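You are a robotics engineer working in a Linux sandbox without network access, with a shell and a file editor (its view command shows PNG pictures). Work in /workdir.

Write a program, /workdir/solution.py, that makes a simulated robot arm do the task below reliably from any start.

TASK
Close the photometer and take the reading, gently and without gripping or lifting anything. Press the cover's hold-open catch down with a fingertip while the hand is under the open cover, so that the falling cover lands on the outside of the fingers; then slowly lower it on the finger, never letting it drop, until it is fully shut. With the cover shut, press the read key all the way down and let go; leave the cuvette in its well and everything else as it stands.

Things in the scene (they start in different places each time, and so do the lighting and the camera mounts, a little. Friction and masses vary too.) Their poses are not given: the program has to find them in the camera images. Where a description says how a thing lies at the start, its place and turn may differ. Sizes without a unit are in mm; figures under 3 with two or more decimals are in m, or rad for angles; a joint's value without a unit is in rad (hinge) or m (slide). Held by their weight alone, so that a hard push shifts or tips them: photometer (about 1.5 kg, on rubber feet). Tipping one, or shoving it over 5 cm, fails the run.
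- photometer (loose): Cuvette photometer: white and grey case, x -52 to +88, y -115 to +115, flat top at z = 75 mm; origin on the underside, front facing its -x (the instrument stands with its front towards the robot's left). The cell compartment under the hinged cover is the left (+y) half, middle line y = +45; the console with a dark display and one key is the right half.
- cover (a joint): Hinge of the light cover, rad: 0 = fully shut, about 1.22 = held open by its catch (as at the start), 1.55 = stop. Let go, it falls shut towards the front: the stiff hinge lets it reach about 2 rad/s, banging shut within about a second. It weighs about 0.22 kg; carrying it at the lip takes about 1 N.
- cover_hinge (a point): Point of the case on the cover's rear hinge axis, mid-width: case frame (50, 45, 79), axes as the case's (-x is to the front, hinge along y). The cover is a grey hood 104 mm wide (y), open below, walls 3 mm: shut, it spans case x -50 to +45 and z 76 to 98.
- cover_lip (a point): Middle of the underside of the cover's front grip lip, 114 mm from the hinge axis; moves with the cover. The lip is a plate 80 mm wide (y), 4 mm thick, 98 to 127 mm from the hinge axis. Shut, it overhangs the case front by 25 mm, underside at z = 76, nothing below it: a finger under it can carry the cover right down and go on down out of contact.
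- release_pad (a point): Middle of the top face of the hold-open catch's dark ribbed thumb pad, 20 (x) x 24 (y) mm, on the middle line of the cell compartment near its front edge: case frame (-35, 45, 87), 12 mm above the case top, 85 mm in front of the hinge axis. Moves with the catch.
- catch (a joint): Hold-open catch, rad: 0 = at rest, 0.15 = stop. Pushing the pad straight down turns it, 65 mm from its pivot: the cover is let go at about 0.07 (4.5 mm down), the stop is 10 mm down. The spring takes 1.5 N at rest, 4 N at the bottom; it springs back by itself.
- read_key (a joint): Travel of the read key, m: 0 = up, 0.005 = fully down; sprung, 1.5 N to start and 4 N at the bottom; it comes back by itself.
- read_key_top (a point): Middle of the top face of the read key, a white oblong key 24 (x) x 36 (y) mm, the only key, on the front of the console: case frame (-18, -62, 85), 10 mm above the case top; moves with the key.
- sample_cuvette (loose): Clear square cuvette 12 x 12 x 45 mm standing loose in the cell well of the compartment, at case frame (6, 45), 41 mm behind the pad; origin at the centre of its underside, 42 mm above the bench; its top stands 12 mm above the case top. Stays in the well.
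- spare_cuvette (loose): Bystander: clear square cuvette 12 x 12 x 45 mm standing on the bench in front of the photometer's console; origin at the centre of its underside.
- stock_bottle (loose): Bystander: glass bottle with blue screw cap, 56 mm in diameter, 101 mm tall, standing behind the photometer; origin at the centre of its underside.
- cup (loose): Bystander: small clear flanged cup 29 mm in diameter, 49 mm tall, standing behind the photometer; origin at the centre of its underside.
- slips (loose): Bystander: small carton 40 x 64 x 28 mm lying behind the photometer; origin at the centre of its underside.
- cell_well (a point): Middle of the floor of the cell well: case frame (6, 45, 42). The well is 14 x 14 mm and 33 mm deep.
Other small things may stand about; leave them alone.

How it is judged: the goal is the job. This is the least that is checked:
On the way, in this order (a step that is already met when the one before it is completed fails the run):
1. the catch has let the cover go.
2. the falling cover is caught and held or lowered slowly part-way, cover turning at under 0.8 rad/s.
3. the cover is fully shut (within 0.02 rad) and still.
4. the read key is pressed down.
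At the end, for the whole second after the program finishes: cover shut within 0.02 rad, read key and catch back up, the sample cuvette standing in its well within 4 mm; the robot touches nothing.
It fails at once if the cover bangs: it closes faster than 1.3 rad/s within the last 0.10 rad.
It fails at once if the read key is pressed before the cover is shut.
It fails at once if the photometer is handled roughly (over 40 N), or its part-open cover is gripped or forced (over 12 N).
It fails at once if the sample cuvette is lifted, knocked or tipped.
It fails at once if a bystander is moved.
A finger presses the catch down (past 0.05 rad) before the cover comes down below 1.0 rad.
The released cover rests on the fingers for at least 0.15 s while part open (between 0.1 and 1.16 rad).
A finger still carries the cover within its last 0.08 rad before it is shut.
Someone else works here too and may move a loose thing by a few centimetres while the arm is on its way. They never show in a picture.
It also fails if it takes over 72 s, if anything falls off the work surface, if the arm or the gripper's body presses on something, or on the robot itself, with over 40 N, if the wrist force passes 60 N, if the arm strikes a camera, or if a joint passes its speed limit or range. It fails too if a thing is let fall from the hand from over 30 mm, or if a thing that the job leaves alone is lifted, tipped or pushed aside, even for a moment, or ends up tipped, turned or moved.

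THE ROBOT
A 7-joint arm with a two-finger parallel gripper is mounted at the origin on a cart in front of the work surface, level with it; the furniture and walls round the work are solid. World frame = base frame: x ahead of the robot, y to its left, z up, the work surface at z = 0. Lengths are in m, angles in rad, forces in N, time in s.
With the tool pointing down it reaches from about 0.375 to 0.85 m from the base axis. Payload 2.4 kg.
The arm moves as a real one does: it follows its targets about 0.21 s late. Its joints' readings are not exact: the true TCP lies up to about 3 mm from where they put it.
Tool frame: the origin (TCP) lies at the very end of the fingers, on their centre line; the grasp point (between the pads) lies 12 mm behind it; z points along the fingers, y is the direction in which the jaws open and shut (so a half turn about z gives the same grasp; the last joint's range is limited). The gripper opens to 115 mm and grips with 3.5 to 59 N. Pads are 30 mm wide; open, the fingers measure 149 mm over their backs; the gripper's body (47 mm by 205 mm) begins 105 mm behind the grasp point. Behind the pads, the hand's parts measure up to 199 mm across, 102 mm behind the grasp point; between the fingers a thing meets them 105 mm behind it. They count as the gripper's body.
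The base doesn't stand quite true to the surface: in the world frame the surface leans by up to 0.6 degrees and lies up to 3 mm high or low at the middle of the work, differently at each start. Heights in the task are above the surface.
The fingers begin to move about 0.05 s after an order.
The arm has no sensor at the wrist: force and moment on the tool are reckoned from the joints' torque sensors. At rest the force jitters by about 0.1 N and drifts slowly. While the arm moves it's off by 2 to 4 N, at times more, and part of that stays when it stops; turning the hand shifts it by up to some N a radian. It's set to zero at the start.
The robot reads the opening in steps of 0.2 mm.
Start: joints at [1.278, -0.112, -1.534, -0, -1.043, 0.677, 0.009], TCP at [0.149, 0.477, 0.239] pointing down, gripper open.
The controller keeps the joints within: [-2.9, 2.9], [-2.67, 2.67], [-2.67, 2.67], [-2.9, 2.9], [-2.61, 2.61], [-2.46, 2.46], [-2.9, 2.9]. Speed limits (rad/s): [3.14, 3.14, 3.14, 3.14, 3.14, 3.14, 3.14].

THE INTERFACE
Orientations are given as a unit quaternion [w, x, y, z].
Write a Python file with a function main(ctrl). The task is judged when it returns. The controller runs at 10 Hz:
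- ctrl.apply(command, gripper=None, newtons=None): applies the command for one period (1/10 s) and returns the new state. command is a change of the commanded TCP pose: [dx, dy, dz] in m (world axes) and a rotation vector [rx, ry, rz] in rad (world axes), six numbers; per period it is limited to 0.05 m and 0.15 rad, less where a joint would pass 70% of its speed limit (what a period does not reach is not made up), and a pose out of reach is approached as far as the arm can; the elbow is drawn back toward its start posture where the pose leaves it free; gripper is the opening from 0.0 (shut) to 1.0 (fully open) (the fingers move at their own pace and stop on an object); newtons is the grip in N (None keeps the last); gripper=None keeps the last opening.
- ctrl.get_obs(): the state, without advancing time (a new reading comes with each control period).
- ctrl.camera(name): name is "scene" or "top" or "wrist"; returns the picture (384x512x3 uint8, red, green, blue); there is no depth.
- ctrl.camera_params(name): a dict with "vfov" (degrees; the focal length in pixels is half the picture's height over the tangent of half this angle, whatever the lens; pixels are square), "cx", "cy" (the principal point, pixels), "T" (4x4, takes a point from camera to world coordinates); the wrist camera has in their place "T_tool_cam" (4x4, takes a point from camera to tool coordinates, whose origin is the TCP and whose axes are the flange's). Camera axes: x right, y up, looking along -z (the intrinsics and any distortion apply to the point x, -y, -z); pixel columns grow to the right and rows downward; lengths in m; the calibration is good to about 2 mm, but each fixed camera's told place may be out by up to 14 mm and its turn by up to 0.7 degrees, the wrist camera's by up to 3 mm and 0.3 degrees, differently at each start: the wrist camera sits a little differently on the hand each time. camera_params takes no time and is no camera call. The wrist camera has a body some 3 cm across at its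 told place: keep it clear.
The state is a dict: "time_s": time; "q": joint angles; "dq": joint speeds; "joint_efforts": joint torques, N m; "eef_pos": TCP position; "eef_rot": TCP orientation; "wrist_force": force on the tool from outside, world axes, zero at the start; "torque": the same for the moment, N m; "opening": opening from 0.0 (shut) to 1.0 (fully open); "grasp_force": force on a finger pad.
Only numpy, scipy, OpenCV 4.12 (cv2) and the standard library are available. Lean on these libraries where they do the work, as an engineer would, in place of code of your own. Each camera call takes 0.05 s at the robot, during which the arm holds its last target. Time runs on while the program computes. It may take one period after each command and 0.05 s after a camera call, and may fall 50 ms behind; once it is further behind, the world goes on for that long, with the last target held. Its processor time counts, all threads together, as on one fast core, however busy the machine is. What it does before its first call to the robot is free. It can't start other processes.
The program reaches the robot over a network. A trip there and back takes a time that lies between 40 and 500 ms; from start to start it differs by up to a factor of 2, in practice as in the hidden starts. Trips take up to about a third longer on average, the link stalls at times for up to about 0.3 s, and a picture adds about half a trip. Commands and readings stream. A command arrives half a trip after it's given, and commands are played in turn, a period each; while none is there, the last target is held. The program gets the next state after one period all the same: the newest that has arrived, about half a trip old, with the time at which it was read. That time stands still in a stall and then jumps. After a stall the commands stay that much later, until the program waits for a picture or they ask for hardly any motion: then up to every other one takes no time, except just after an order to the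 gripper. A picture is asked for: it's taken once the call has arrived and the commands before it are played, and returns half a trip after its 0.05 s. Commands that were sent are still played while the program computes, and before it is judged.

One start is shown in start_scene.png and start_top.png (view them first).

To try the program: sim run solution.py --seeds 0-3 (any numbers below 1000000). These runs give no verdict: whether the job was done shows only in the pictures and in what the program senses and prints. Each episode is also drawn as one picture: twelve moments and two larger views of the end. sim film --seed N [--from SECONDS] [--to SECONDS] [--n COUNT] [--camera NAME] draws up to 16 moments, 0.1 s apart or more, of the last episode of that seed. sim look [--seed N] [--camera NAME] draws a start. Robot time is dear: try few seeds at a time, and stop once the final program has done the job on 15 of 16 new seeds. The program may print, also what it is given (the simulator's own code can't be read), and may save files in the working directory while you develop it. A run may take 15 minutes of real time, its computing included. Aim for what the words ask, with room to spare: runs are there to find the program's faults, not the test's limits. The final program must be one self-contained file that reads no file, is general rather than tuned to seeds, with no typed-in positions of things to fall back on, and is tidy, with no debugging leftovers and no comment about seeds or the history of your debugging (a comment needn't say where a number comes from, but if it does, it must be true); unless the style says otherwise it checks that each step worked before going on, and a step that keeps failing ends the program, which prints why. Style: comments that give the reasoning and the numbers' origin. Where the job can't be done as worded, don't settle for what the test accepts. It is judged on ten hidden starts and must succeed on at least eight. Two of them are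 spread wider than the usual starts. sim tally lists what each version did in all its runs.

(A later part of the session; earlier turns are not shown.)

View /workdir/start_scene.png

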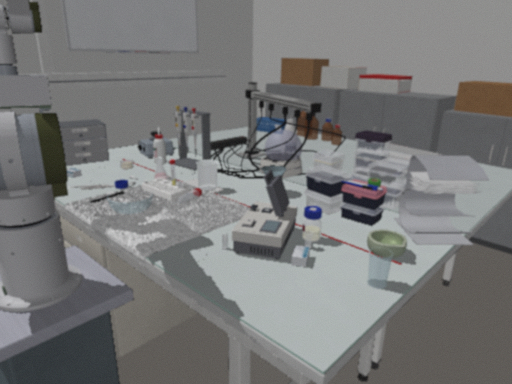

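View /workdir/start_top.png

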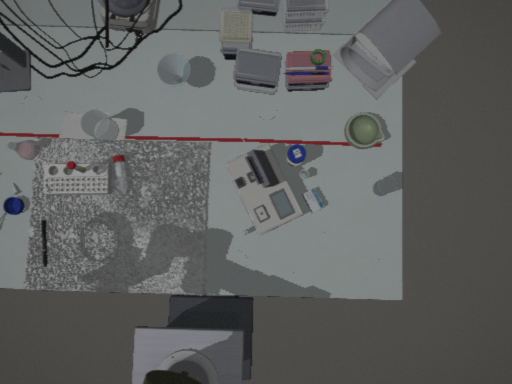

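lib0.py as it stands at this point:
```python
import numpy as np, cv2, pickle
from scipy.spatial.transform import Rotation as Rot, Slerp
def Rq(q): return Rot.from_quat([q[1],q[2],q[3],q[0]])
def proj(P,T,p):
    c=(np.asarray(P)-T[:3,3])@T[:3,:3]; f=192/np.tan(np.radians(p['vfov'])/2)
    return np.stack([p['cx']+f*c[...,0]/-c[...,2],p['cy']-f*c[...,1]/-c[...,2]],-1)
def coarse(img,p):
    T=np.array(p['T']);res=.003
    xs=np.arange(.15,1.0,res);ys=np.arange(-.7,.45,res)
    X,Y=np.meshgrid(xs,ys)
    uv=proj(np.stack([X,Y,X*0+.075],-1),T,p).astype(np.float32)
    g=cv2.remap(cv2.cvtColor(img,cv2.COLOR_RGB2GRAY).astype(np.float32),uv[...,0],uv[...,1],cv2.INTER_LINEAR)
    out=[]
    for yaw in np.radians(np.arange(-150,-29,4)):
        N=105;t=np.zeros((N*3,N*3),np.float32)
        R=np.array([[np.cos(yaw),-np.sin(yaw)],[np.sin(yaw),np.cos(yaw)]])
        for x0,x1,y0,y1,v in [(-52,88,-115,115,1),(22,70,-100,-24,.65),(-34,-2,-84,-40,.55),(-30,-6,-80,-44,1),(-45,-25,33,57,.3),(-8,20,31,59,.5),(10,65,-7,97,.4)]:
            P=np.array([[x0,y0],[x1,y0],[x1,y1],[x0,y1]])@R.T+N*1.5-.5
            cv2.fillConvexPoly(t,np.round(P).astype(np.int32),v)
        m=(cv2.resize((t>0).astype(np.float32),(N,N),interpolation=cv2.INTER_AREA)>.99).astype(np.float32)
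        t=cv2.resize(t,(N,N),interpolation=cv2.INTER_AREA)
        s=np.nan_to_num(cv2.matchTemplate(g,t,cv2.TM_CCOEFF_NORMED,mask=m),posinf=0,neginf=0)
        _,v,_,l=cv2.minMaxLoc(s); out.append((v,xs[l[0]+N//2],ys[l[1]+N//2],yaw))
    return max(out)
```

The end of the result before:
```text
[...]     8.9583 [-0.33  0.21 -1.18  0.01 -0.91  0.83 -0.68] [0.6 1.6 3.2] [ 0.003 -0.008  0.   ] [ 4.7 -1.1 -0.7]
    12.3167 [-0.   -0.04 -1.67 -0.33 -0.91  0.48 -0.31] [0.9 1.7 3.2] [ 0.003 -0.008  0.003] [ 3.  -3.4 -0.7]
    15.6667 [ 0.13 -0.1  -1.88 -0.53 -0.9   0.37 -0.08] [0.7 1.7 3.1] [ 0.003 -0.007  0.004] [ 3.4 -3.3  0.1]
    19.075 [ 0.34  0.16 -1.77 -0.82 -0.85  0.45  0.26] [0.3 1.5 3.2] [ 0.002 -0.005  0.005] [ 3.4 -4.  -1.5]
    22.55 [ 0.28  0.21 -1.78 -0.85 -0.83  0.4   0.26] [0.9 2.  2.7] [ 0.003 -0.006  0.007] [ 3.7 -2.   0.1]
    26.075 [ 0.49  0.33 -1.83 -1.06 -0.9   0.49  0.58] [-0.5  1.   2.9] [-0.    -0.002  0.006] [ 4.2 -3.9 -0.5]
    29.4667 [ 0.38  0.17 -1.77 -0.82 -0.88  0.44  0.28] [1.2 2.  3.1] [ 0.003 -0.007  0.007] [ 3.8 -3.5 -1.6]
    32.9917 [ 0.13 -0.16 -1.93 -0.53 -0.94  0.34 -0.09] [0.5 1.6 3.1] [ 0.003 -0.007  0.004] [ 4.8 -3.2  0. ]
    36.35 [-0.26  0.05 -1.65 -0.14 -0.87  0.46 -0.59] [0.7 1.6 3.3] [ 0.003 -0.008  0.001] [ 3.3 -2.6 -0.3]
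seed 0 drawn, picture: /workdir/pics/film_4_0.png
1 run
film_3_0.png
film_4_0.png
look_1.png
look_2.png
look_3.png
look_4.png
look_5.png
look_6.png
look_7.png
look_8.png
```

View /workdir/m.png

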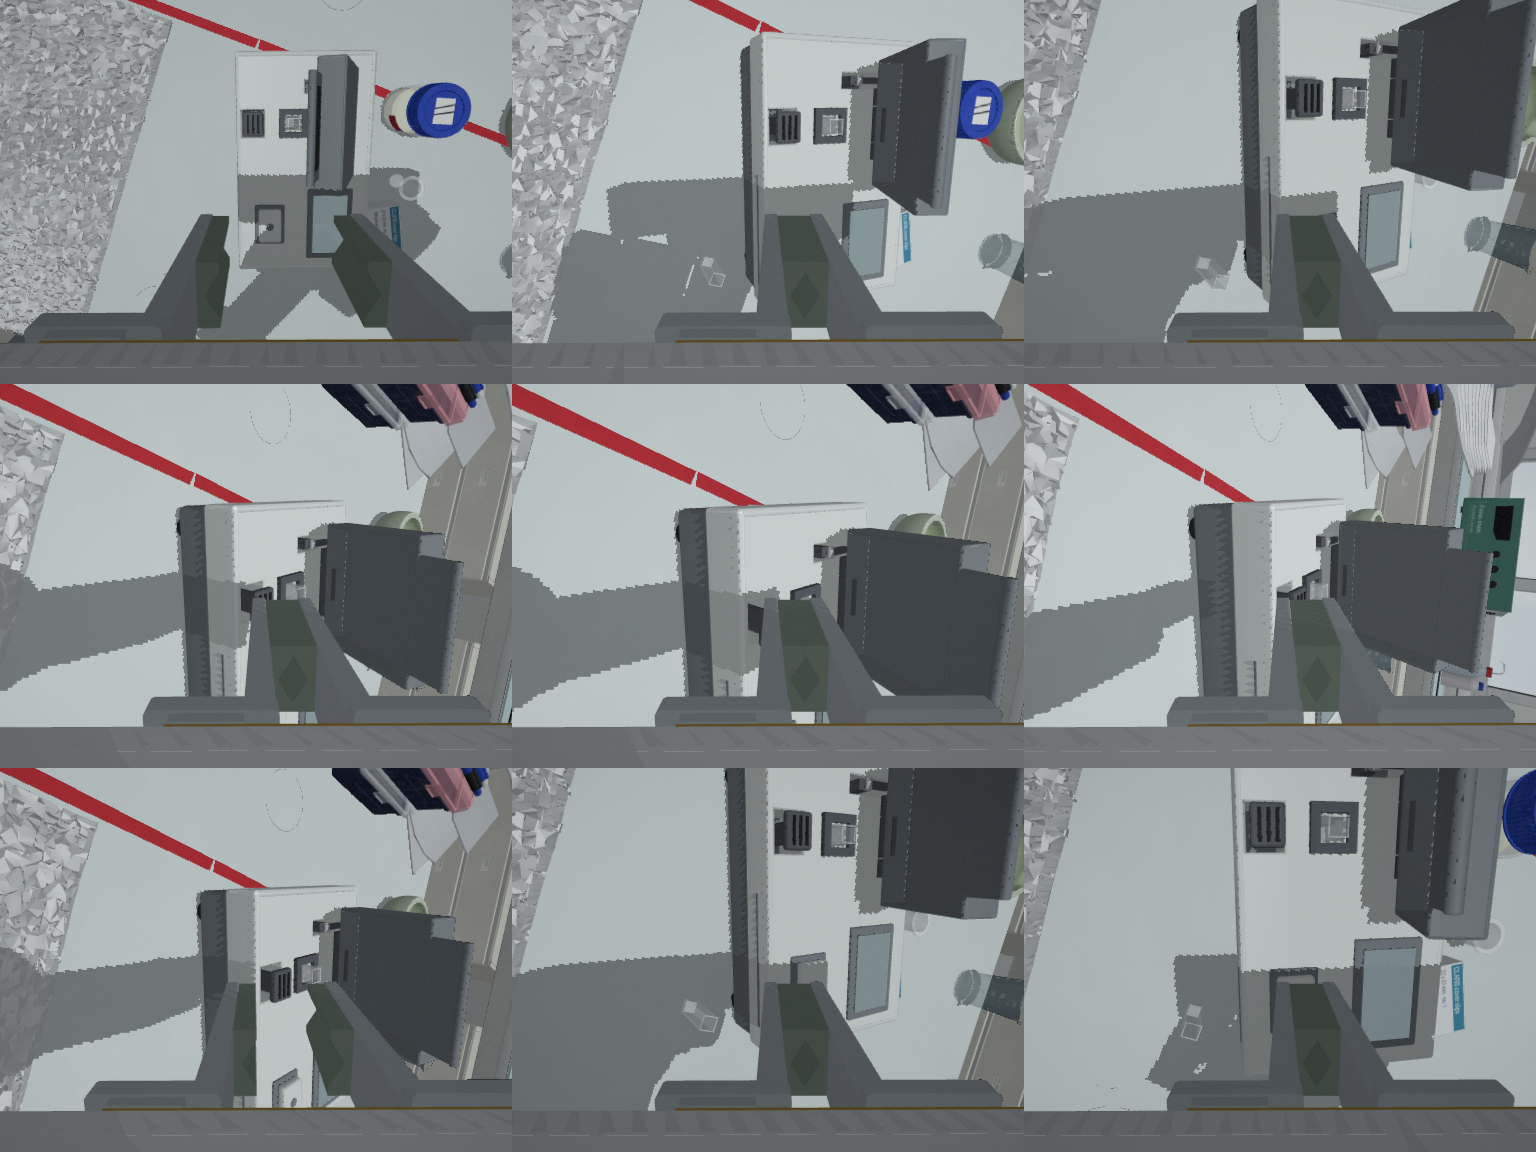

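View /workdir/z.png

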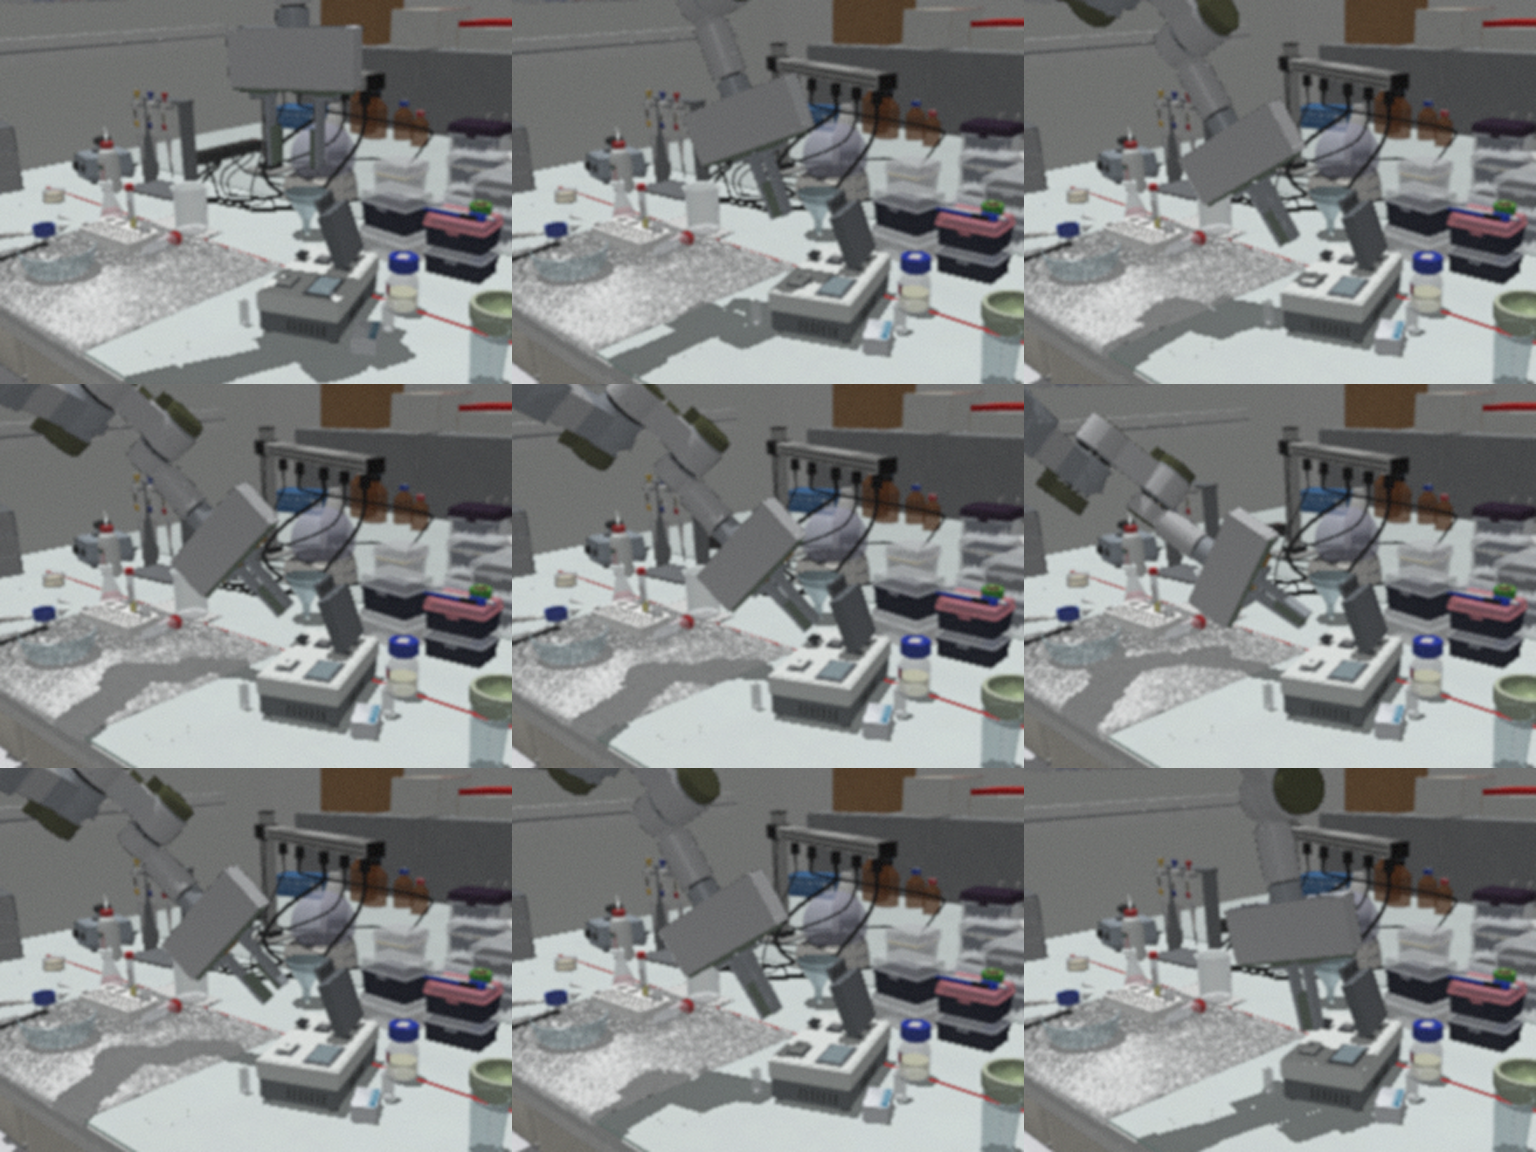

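```bash
cd /workdir; python3 -c "
from lib0 import *
pics,log,wp,c,top,sp=pickle.load(open('d/q_0.43533.pkl','rb'))
Tc=np.array(wp['T_tool_cam'])
# finger side face, rectified onto tool plane x=-15
out=[]
for k in (2,7):
  ys=np.arange(50,-50,-1/6)/1e3; zs=np.arange(10,-125,-1/6)/1e3
  Y,Z=np.meshgrid(ys,zs); uv=proj(np.stack([Y*0-.015,Y,Z],-1),Tc,wp).astype(np.float32)
  r=cv2.remap(pics[k][0][:,:,::-1].copy(),uv[...,0],uv[...,1],cv2.INTER_CUBIC); r=cv2.convertScaleAbs(r,alpha=1.6)
  for i in range(0,810,60): r[i,::4]=(0,0,255)
  for i in range(0,600,60): r[::4,i]=(0,0,255)
  out.append(r); print(pics[k][1]['opening'])
cv2.imwrite('z.png',np.hstack(out))
a=cv2.convertScaleAbs(pics[0][0][190:350,:,::-1].copy(),alpha=1.5);b=cv2.convertScaleAbs(pics[1][0][30:350,:,::-1].copy(),alpha=1.3)
cv2.imwrite('m.png',cv2.resize(np.vstack([a,b]),None,fx=3,fy=3,interpolation=cv2.INTER_CUBIC))
"
```

View /workdir/z.png

View /workdir/m.png

```text
0.004396462018730489
0.25059833506763785
```

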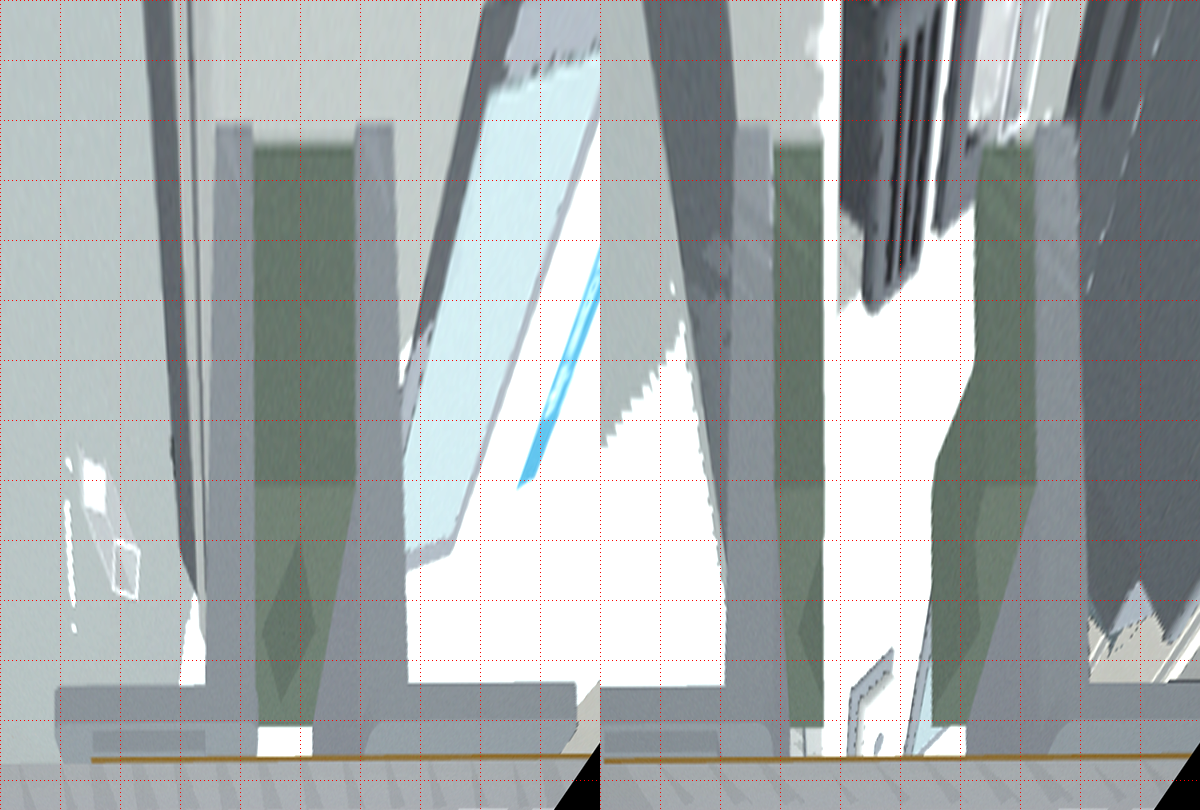

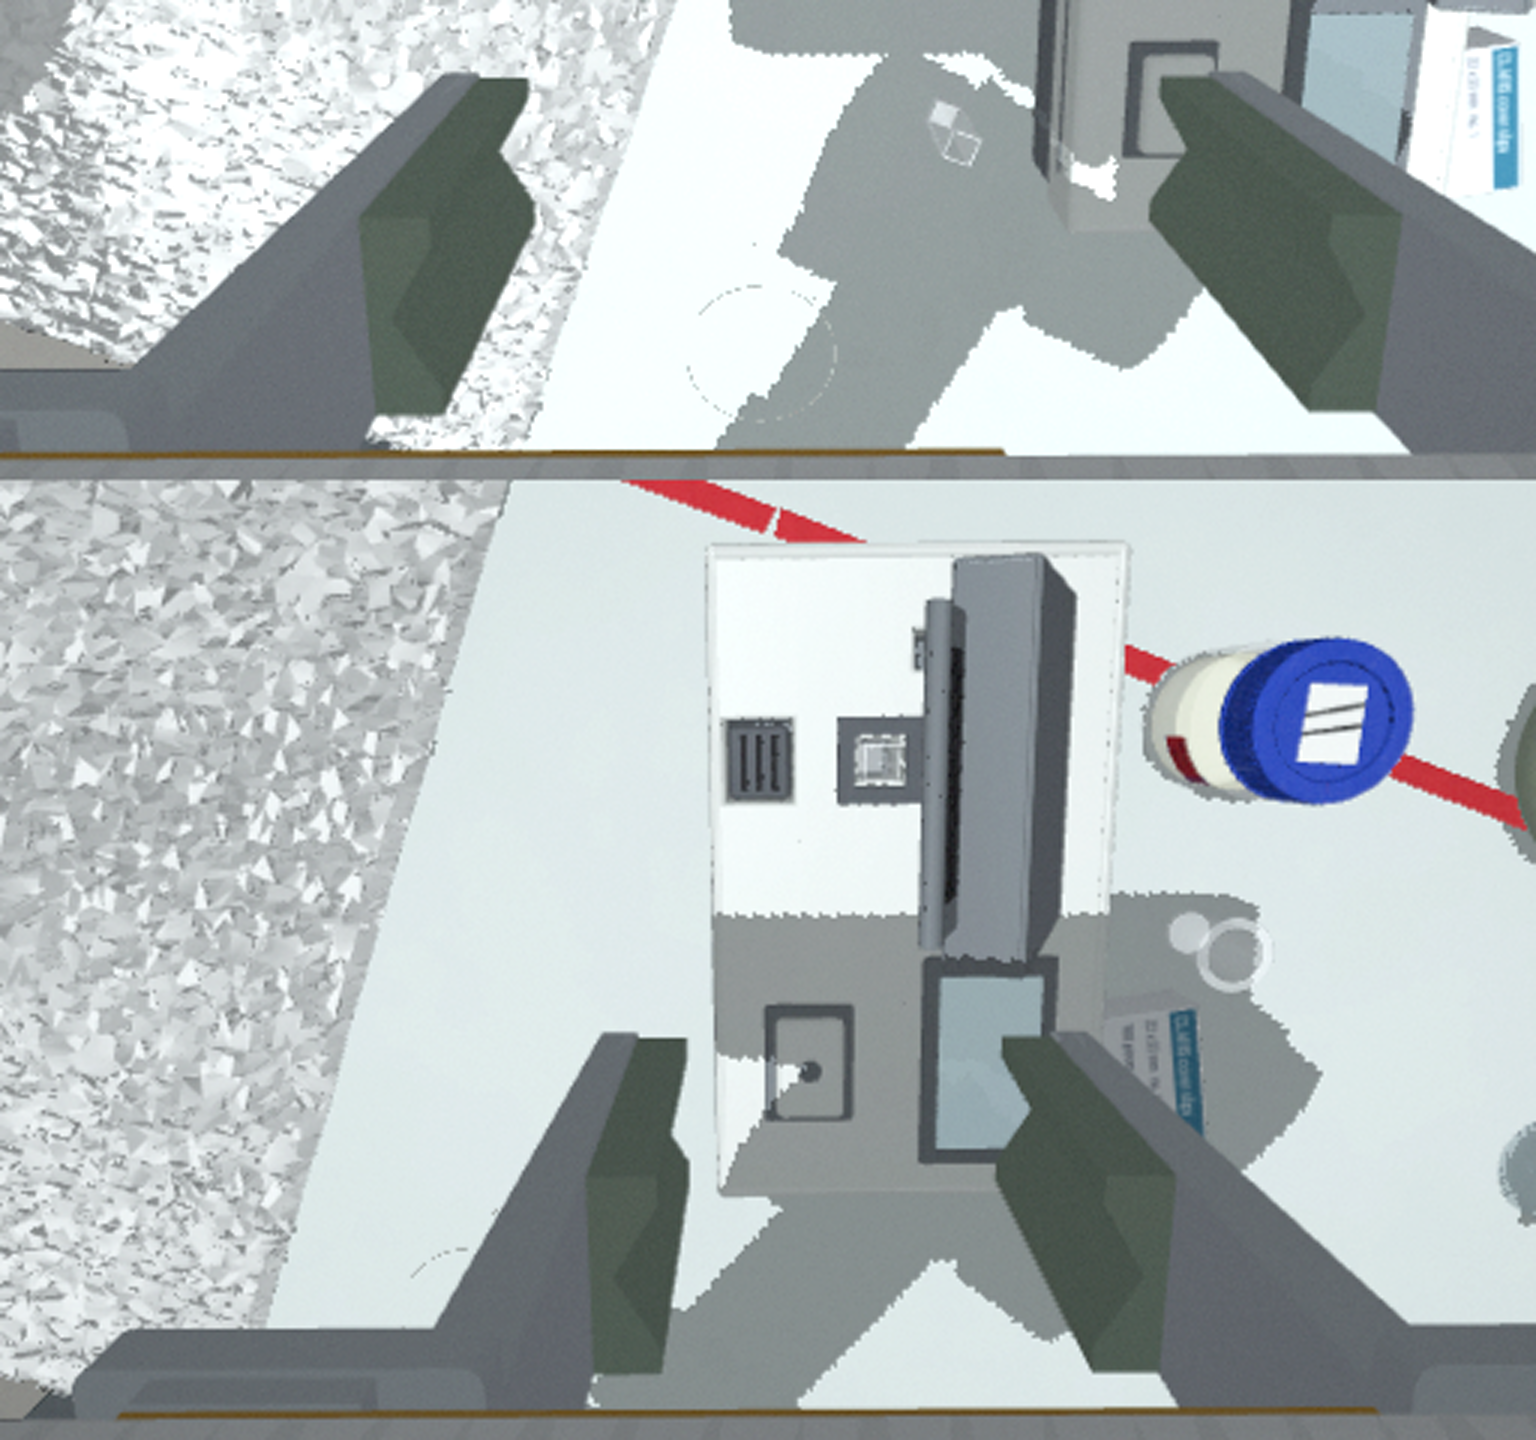

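```bash
cd /workdir; python3 -c "
from lib0 import *
pics,log,wp,c,top,sp=pickle.load(open('d/q_0.43533.pkl','rb'))
def g(k,y0,y1,x0,x1): return cv2.resize((255*(pics[k][0][y0:y1,x0:x1,::-1]/220.).clip(0,1)**.7).astype(np.uint8),None,fx=3,fy=3,interpolation=cv2.INTER_CUBIC)
cv2.imwrite('m.png',np.hstack([g(2,0,310,220,480),g(9,0,310,200,490)]))
cv2.imwrite('z.png',np.hstack([g(7,100,350,190,480),g(4,100,350,170,470)]))
"
```

View /workdir/m.png

View /workdir/z.png

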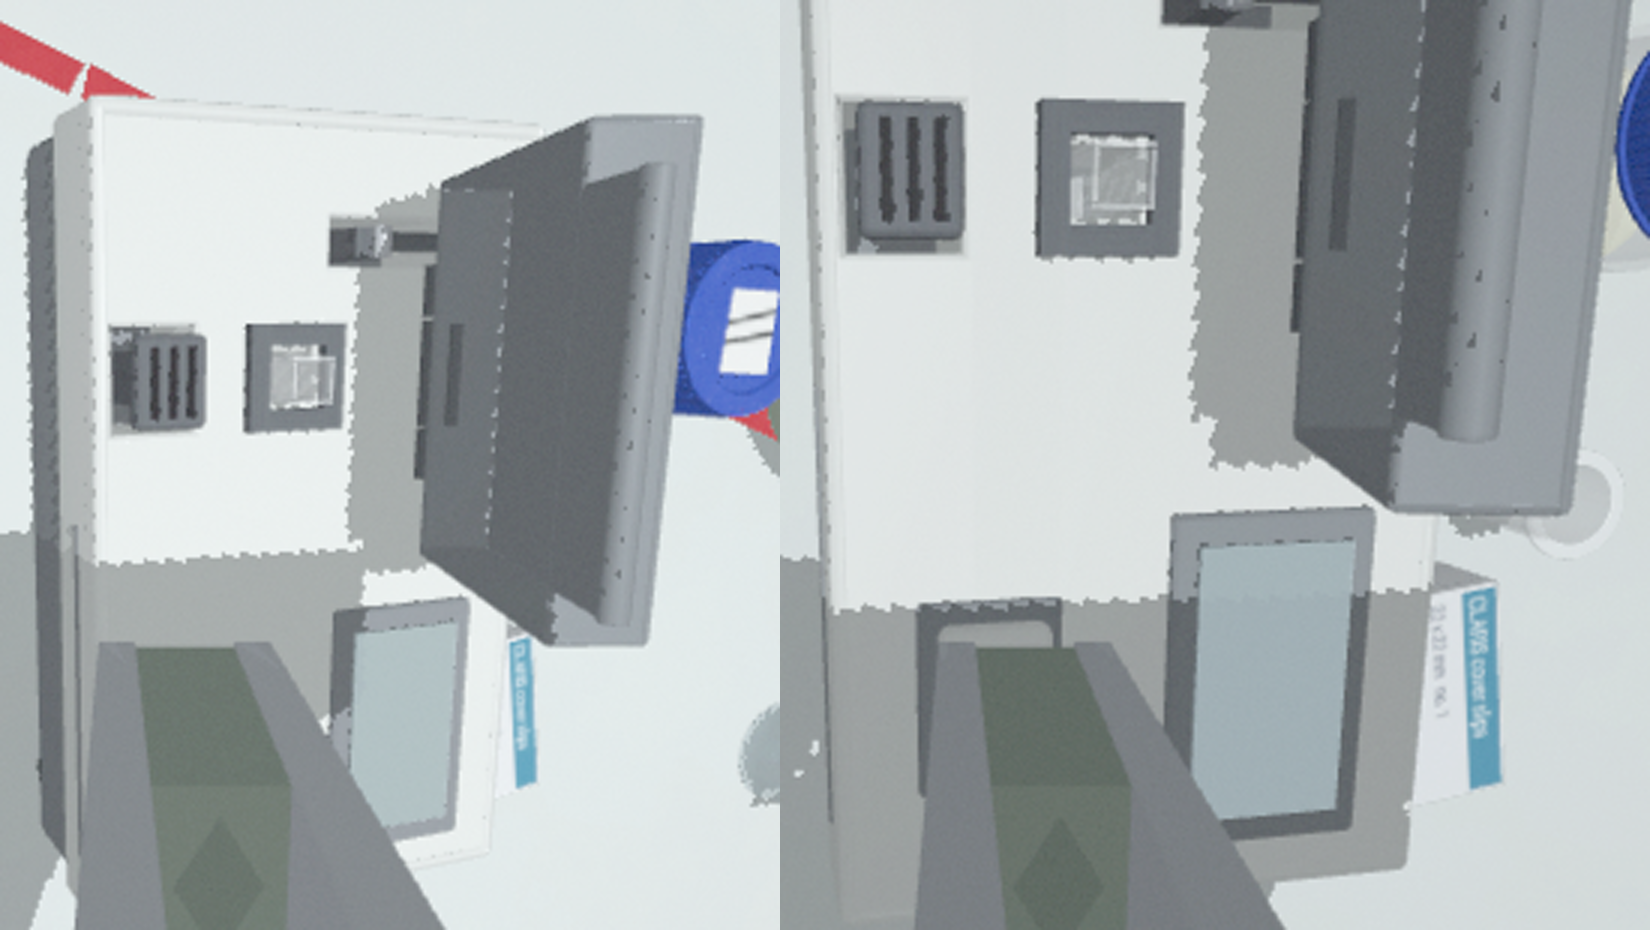

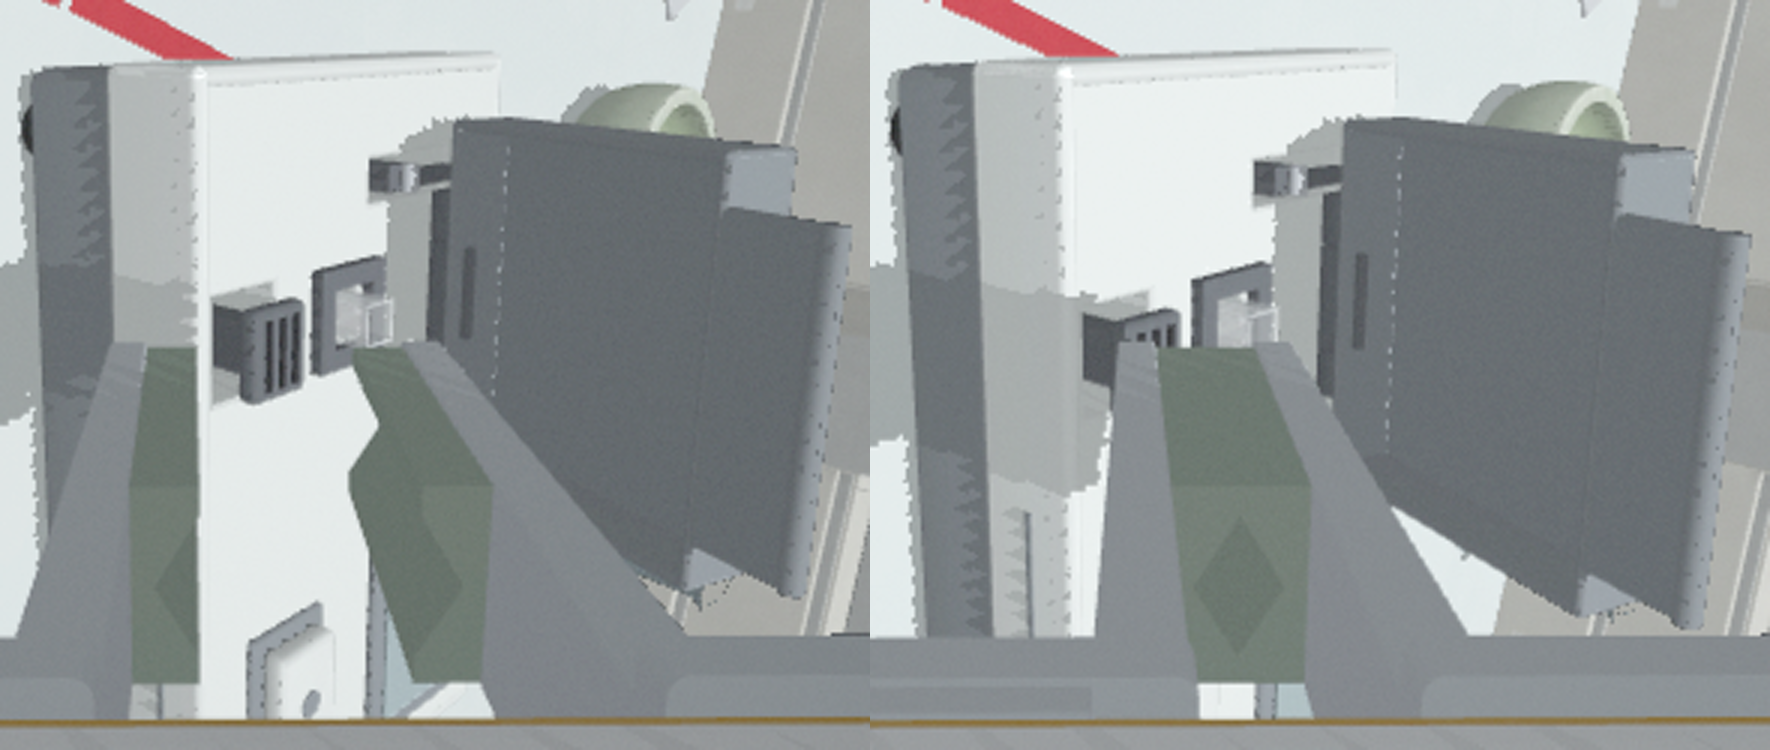

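```bash
cd /workdir; cat > fitmodel.py <<'E'
from lib0 import *
from scipy.optimize import least_squares
from scipy.ndimage import map_coordinates
import itertools
pics,log,wp,c,top,sp=pickle.load(open('d/q_0.43533.pkl','rb'))
Tc=np.array(wp['T_tool_cam']);Tc[:3,3]*=1e3
names=['collar','bezel','glass','keybez','pad','rib1','rib2','rib3','hood','lip','base']
B=np.array([[-8,20,31,59,75,77],[22,70,-102,-22,75,77],[28,64,-96,-28,77,77.2],[-34,-2,-84,-40,75,76.5],[-45,-25,33,57,83,87],
[-41,-39,36,54,87,87.6],[-36,-34,36,54,87,87.6],[-31,-29,36,54,87,87.6],[-50,45,-7,97,76,98],[-77,-48,5,85,76,80],[-52,-51.9,-110,110,6,42]],float)
pol=np.array([1,1,-1,1,1,1,1,1,1,1,1])
def swing(P,a): return Rot.from_euler('y',a).apply(P-[50,45,79])+[50,45,79]
def cam(k,x):
    o=pics[k][1];T=np.eye(4);T[:3,:3]=Rq(o['eef_rot']).as_matrix();T[:3,3]=o['eef_pos']*1e3
    D=Tc.copy();D[:3,3]+=x[6:9];D[:3,:3]=Rot.from_rotvec(x[9:12]/1e3).as_matrix()@D[:3,:3]
    C=np.eye(4);C[:3,:3]=Rot.from_euler('xyz',x[3:6]/1e3).as_matrix();C[:3,3]=x[:3]
    return np.linalg.inv(C)@T@D
def hit(e,P,b):
    d=P-e;t=(b.reshape(3,2).T[:,None]-e)/d
    n=t.min(0).max(1);f=t.max(0).min(1);return (n<f)&(n<.997)
def samples(k,x,B):
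    T=cam(k,x);out=[]
    for i,b in enumerate(B):
        e=T[:3,3];cv=names[i] in('hood','lip')
        if cv:e=swing(e,-x[12]/1e3)
        bb=b.reshape(3,2);fr=np.c_[e<bb[:,0],e>bb[:,1]]
        for a in range(3):
            j,l=(a+1)%3,(a+2)%3;L=bb[a,1]-bb[a,0]
            if L<8:continue
            for s,t in itertools.product((0,1),(0,1)):
                if fr[j,s]==fr[l,t]:continue
                if names[i]=='base' and not(a==1 and s==1):continue
                if names[i]=='pad' and not(a==1 and t==1):continue
                for u in np.linspace(3/L,1-3/L,int(min(L/2,20))):
                    w=np.zeros(3);w[a]=u;w[j]=s;w[l]=t;out.append((i,a,*w))
    out=np.array(out);I=out[:,0].astype(int);W=out[:,2:]
    P=pts(I,W,x,B);uv=proj(P,T,wp);d=proj(pts(I,W+.01*np.eye(3)[out[:,1].astype(int)],x,B),T,wp)-uv
    n=np.c_[d[:,1],-d[:,0]];n/=np.linalg.norm(n,axis=1)[:,None]
    n*=(np.sign(((uv-proj(pts(I,W*0+.5,x,B),T,wp))*n).sum(1))*pol[I])[:,None]
    ok=(uv>5).all(1)&(uv<[506,308]).all(1)
    for j in(8,9): ok&=~hit(swing(T[:3,3],-1.22),swing(P,-1.22),B[j])|(I==j)
    ok&=~hit(T[:3,3],P,np.array([-30,-6,-80,-44,75,85.]))&~hit(T[:3,3],P,np.array([0,12,39,51,75,87.]))
    M=Tc@np.linalg.inv(T);Pt=P@M[:3,:3].T+M[:3,3];h=pics[k][1]['opening']*57.5
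    ok&=~hit(Tc[:3,3],Pt,np.array([-16,20,h-3,h+20,-110,2]))&~hit(Tc[:3,3],Pt,np.array([-16,20,-h-20,-h+3,-110,2]))
    return I[ok],W[ok],uv[ok],n[ok]
def pts(I,W,x,B):
    b=B[I].reshape(-1,3,2);P=b[...,0]+W*(b[...,1]-b[...,0]);m=(I==8)|(I==9)
    if m.any():P[m]=swing(P[m],x[12]/1e3)
    return P
G=[cv2.GaussianBlur(np.log(cv2.cvtColor(p[0],cv2.COLOR_RGB2GRAY)+8.),(0,0),.8) for p in pics]
x=np.r_[c[0]*1e3,c[1]*1e3,0,0,0,c[2]*1e3,np.zeros(6),1220.]
# coarse
I,W,uv,n=samples(1,x,B);best=(-9,)
for dx,dy,dw in itertools.product(range(-20,21,2),range(-20,21,2),range(-60,61,15)):
    y=x.copy();y[[0,1,5]]+=dx,dy,dw;u=proj(pts(I,W,y,B),cam(1,y),wp)
    s=(map_coordinates(G[1],(u+2*n).T[::-1],order=1)-map_coordinates(G[1],(u-2*n).T[::-1],order=1)).clip(-.3,.3).mean()
    if s>best[0]:best=(s,y)
print(best[0],best[1]-x);x=best[1];B0=B.copy()
sig=np.ones_like(B)*3;sig[[0,1,3],4]=.01;sig[[4,8,9]]=.03;sig[10,:4]=.01;sig[5:8]=.5
for rng in(8,6,4,3,2,2):
    D=[]
    for k in range(len(pics)):
        I,W,uv,n=samples(k,x,B);s=np.arange(-rng,rng+.01,.25)
        q=uv[:,None]+s[None,:,None]*n[:,None]
        f=lambda q:map_coordinates(G[k],[q[...,1],q[...,0]],order=1)
        g=f(q+.7*n[:,None])-f(q-.7*n[:,None]);j=g.argmax(1);ok=(g.max(1)>.06)&(j>0)&(j<len(s)-1)
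        D.append((I[ok],W[ok],q[np.arange(len(j)),j][ok],n[ok]))
    def res(v):
        Bv=v[13:].reshape(-1,6)
        r=np.concatenate([((proj(pts(I,W,v,Bv),cam(k,v),wp)-q)*n).sum(1) for k,(I,W,q,n) in enumerate(D)])
        r=np.sign(r)*np.sqrt(.25*np.log1p(r*r/.25))
        return np.r_[r,((Bv-B0)/sig).ravel()*.5,v[6:12]/5]
    r=least_squares(res,np.r_[x,B.ravel()],max_nfev=12);x=r.x[:13];B=r.x[13:].reshape(-1,6);print(np.round(x,1),np.sqrt(np.mean(r.fun**2)),len(r.fun))
for n_,b in zip(names,B):print(n_,np.round(b,1))
ims=[]
for k in (1,2,3,4):
    im=cv2.resize(pics[k][0][:,:,::-1],None,fx=2,fy=2)
    for u in samples(k,x,B)[2]:cv2.circle(im,tuple(np.round(u*2+.5).astype(int)),1,(0,0,255),-1)
    ims.append(im[:640,300:])
cv2.imwrite('m.png',np.vstack([np.hstack(ims[:2]),np.hstack(ims[2:])]))
E
time python3 fitmodel.py
```

View /workdir/m.png

```text
0.235613664708751 [-10.  -2.   0.   0.   0.   0.   0.   0.   0.   0.   0.   0.   0.]
[ 6.0190e+02 -2.2000e+02  3.3000e+00  3.6000e+00  2.3700e+01 -1.2118e+03
 -6.0000e-01 -2.9000e+00  4.0000e-01  2.0000e+00 -1.3000e+00  5.7000e+00
  1.2025e+03] 0.5802529858339595 2851
[ 6.0240e+02 -2.2280e+02  4.0000e+00  5.7000e+00 -4.7000e+00 -1.2139e+03
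  3.0000e-01 -3.6000e+00  1.0000e-01  2.7000e+00 -1.1000e+00  5.9000e+00
  1.2248e+03] 0.4817122306640578 2781
[ 6.0270e+02 -2.2260e+02  3.8000e+00  6.7000e+00 -1.3100e+01 -1.2145e+03
  2.0000e-01 -2.8000e+00  1.0000e-01  2.6000e+00 -1.4000e+00  6.3000e+00
  1.2313e+03] 0.38913584534738954 2719
[ 6.0270e+02 -2.2240e+02  3.5000e+00  7.1000e+00 -1.7400e+01 -1.2146e+03
  2.0000e-01 -2.4000e+00  1.0000e-01  2.5000e+00 -1.8000e+00  6.6000e+00
  1.2360e+03] 0.34725086264522986 2694
[ 6.0270e+02 -2.2220e+02  3.5000e+00  6.6000e+00 -1.9100e+01 -1.2146e+03
  1.0000e-01 -2.1000e+00  2.0000e-01  2.3000e+00 -1.7000e+00  6.4000e+00
  1.2376e+03] 0.32666820724534945 2669
[ 6.0270e+02 -2.2210e+02  3.4000e+00  6.3000e+00 -1.9500e+01 -1.2147e+03
  0.0000e+00 -2.0000e+00  3.0000e-01  2.4000e+00 -1.6000e+00  6.3000e+00
  1.2380e+03] 0.32406145366279526 2644
collar [-8.2 20.8 30.1 59.2 75.  78.2]
bezel [  22.2   69.5 -101.7  -23.6   75.    76.6]
glass [ 27.8  64.3 -95.4 -30.8  79.2  78. ]
keybez [-33.8  -2.1 -85.4 -41.2  75.   76.5]
pad [-45. -25.  33.  57.  83.  87.]
rib1 [-40.6 -38.4  36.   54.   87.6  87.9]
rib2 [-35.6 -33.3  36.   54.   87.6  87.8]
rib3 [-30.6 -28.5  36.   54.   87.6  88.2]
hood [-50.  45.  -7.  97.  76.  98.]
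lip [-77. -48.   5.  85.  76.  80.]
base [ -52.   -51.9 -110.   110.     6.    42.7]

real	0m7.804s
user	0m26.286s
sys	0m0.177s
```

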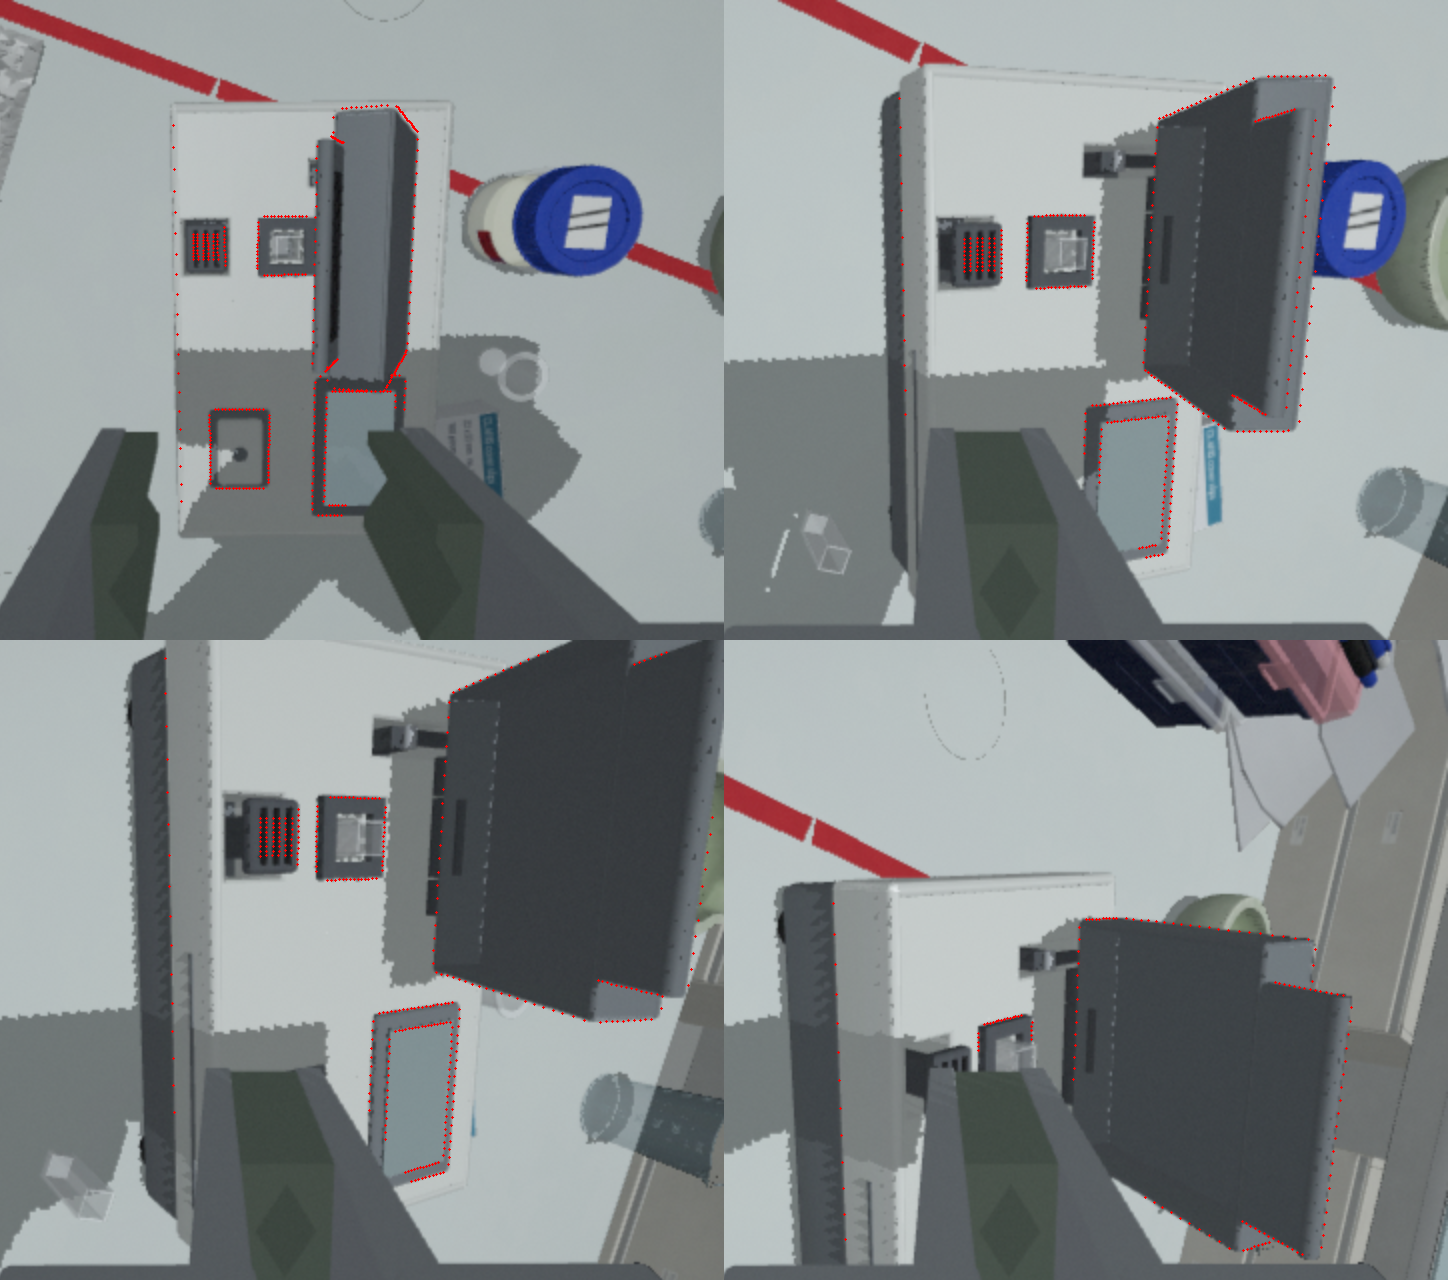

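```bash
cd /workdir; sed -i 's/sig\[\[4,8,9\]\]=.03/sig[4]=.3;sig[[8,9]]=.5;sig[2,4:]=.3/; s|v\[6:12\]/5\]|v[6:12]/5,20*(Bv[[0,3,4,6],:4].reshape(-1,2).mean(1)-[6,45,-18,-62,-35,45,-35,45]),20*(Bv[4,5]-87)]|; s/in(8,6,4,3,2,2)/in(8,6,4,3,3,3,2,2,2,2)/' fitmodel.py; cat >> fitmodel.py <<'E'
for k,(I,W,q,n) in enumerate(D):
    def rs(v):
        y=x.copy();y[[0,1,2,5]]+=v;return ((proj(pts(I,W,y,B),cam(k,y),wp)-q)*n).sum(1)
    r=least_squares(rs,np.zeros(4),loss='cauchy',f_scale=.5);print(k,np.round(r.x,1),len(I),np.median(abs(r.fun)).round(2))
E
OMP_NUM_THREADS=1 python3 -c "
import numpy as np;np.set_printoptions(suppress=True,linewidth=200);exec(open('fitmodel.py').read())"
```

```text
0.235613664708751 [-10.  -2.   0.   0.   0.   0.   0.   0.   0.   0.   0.   0.   0.]
[  601.9  -221.2     3.2     3.1    -6.8 -1216.4    -0.1    -1.6     0.3     2.5    -1.9     5.7  1226.6] 0.5186964608084137 2860
[  601.6  -221.3     3.3     2.6    -6.5 -1215.9     0.     -1.6     0.4     2.8    -1.3     5.6  1223. ] 0.47877123504772423 2794
[  601.6  -221.1     3.2     2.7    -5.  -1216.9     0.     -1.7     0.3     2.1    -1.5     6.   1224.8] 0.42756217237484473 2831
[  601.5  -221.      3.2     2.7    -4.2 -1217.      0.1    -1.6     0.3     2.     -1.4     5.9  1224.5] 0.4032530087644808 2834
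[  601.5  -221.      3.2     2.7    -4.9 -1217.1     0.1    -1.6     0.3     2.     -1.3     5.9  1225.2] 0.4024790926251016 2830
[  601.5  -221.1     3.3     2.6    -4.  -1217.      0.1    -1.7     0.3     2.     -1.5     6.   1224.2] 0.4023382388005747 2835
[  601.5  -221.      3.1     2.5    -5.2 -1216.9     0.1    -1.6     0.4     1.9    -1.2     5.8  1225.9] 0.38345244911371357 2782
[  601.4  -221.      3.2     2.3    -4.  -1216.8     0.1    -1.7     0.4     1.9    -1.3     5.9  1224.8] 0.38007959586823337 2784
[  601.3  -221.      3.1     2.4    -4.7 -1217.      0.1    -1.6     0.4     1.9    -1.      5.8  1225.4] 0.37919395584798843 2764
[  601.4  -221.1     3.2     2.4    -4.2 -1216.8     0.1    -1.8     0.4     2.     -1.3     6.   1224.7] 0.3781678125723274 2801
collar [-8.4 20.4 30.5 59.5 75.  78.8]
bezel [  22.2   69.5 -100.9  -23.2   75.    77.3]
glass [ 28.2  64.7 -94.9 -30.6  78.6  78.1]
keybez [-33.8  -2.2 -83.4 -40.6  75.   79.2]
pad [-44.4 -25.6  33.   57.   83.   87. ]
rib1 [-41.  -38.8  36.   54.   87.2  87.6]
rib2 [-36.1 -33.9  36.   54.   87.4  87.8]
rib3 [-31.  -28.9  36.   54.   87.3  88. ]
hood [-51.1  51.9  -6.5  97.   75.7  97. ]
lip [-77.3 -48.    5.4  86.   75.5  74.6]
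base [ -52.   -51.9 -110.   110.     6.    42.5]
0 [-0.1 -0.5 -1.  -2.6] 355 0.2
1 [-0.6 -0.3 -0.7 -2.3] 377 0.15
2 [ 0.  -0.  -0.1 -0.4] 356 0.22
3 [0.2 0.1 0.1 0.5] 350 0.19
4 [0.  0.2 0.1 1. ] 136 0.24
5 [-0.1  0.5  0.6  2.3] 94 0.27
6 [0.1 0.6 0.2 3.1] 128 0.37
7 [0.1 0.2 0.3 1.8] 208 0.22
8 [0.2 0.2 0.1 0.7] 384 0.19
9 [-0.2 -0.1 -0.1  0.3] 332 0.23
```

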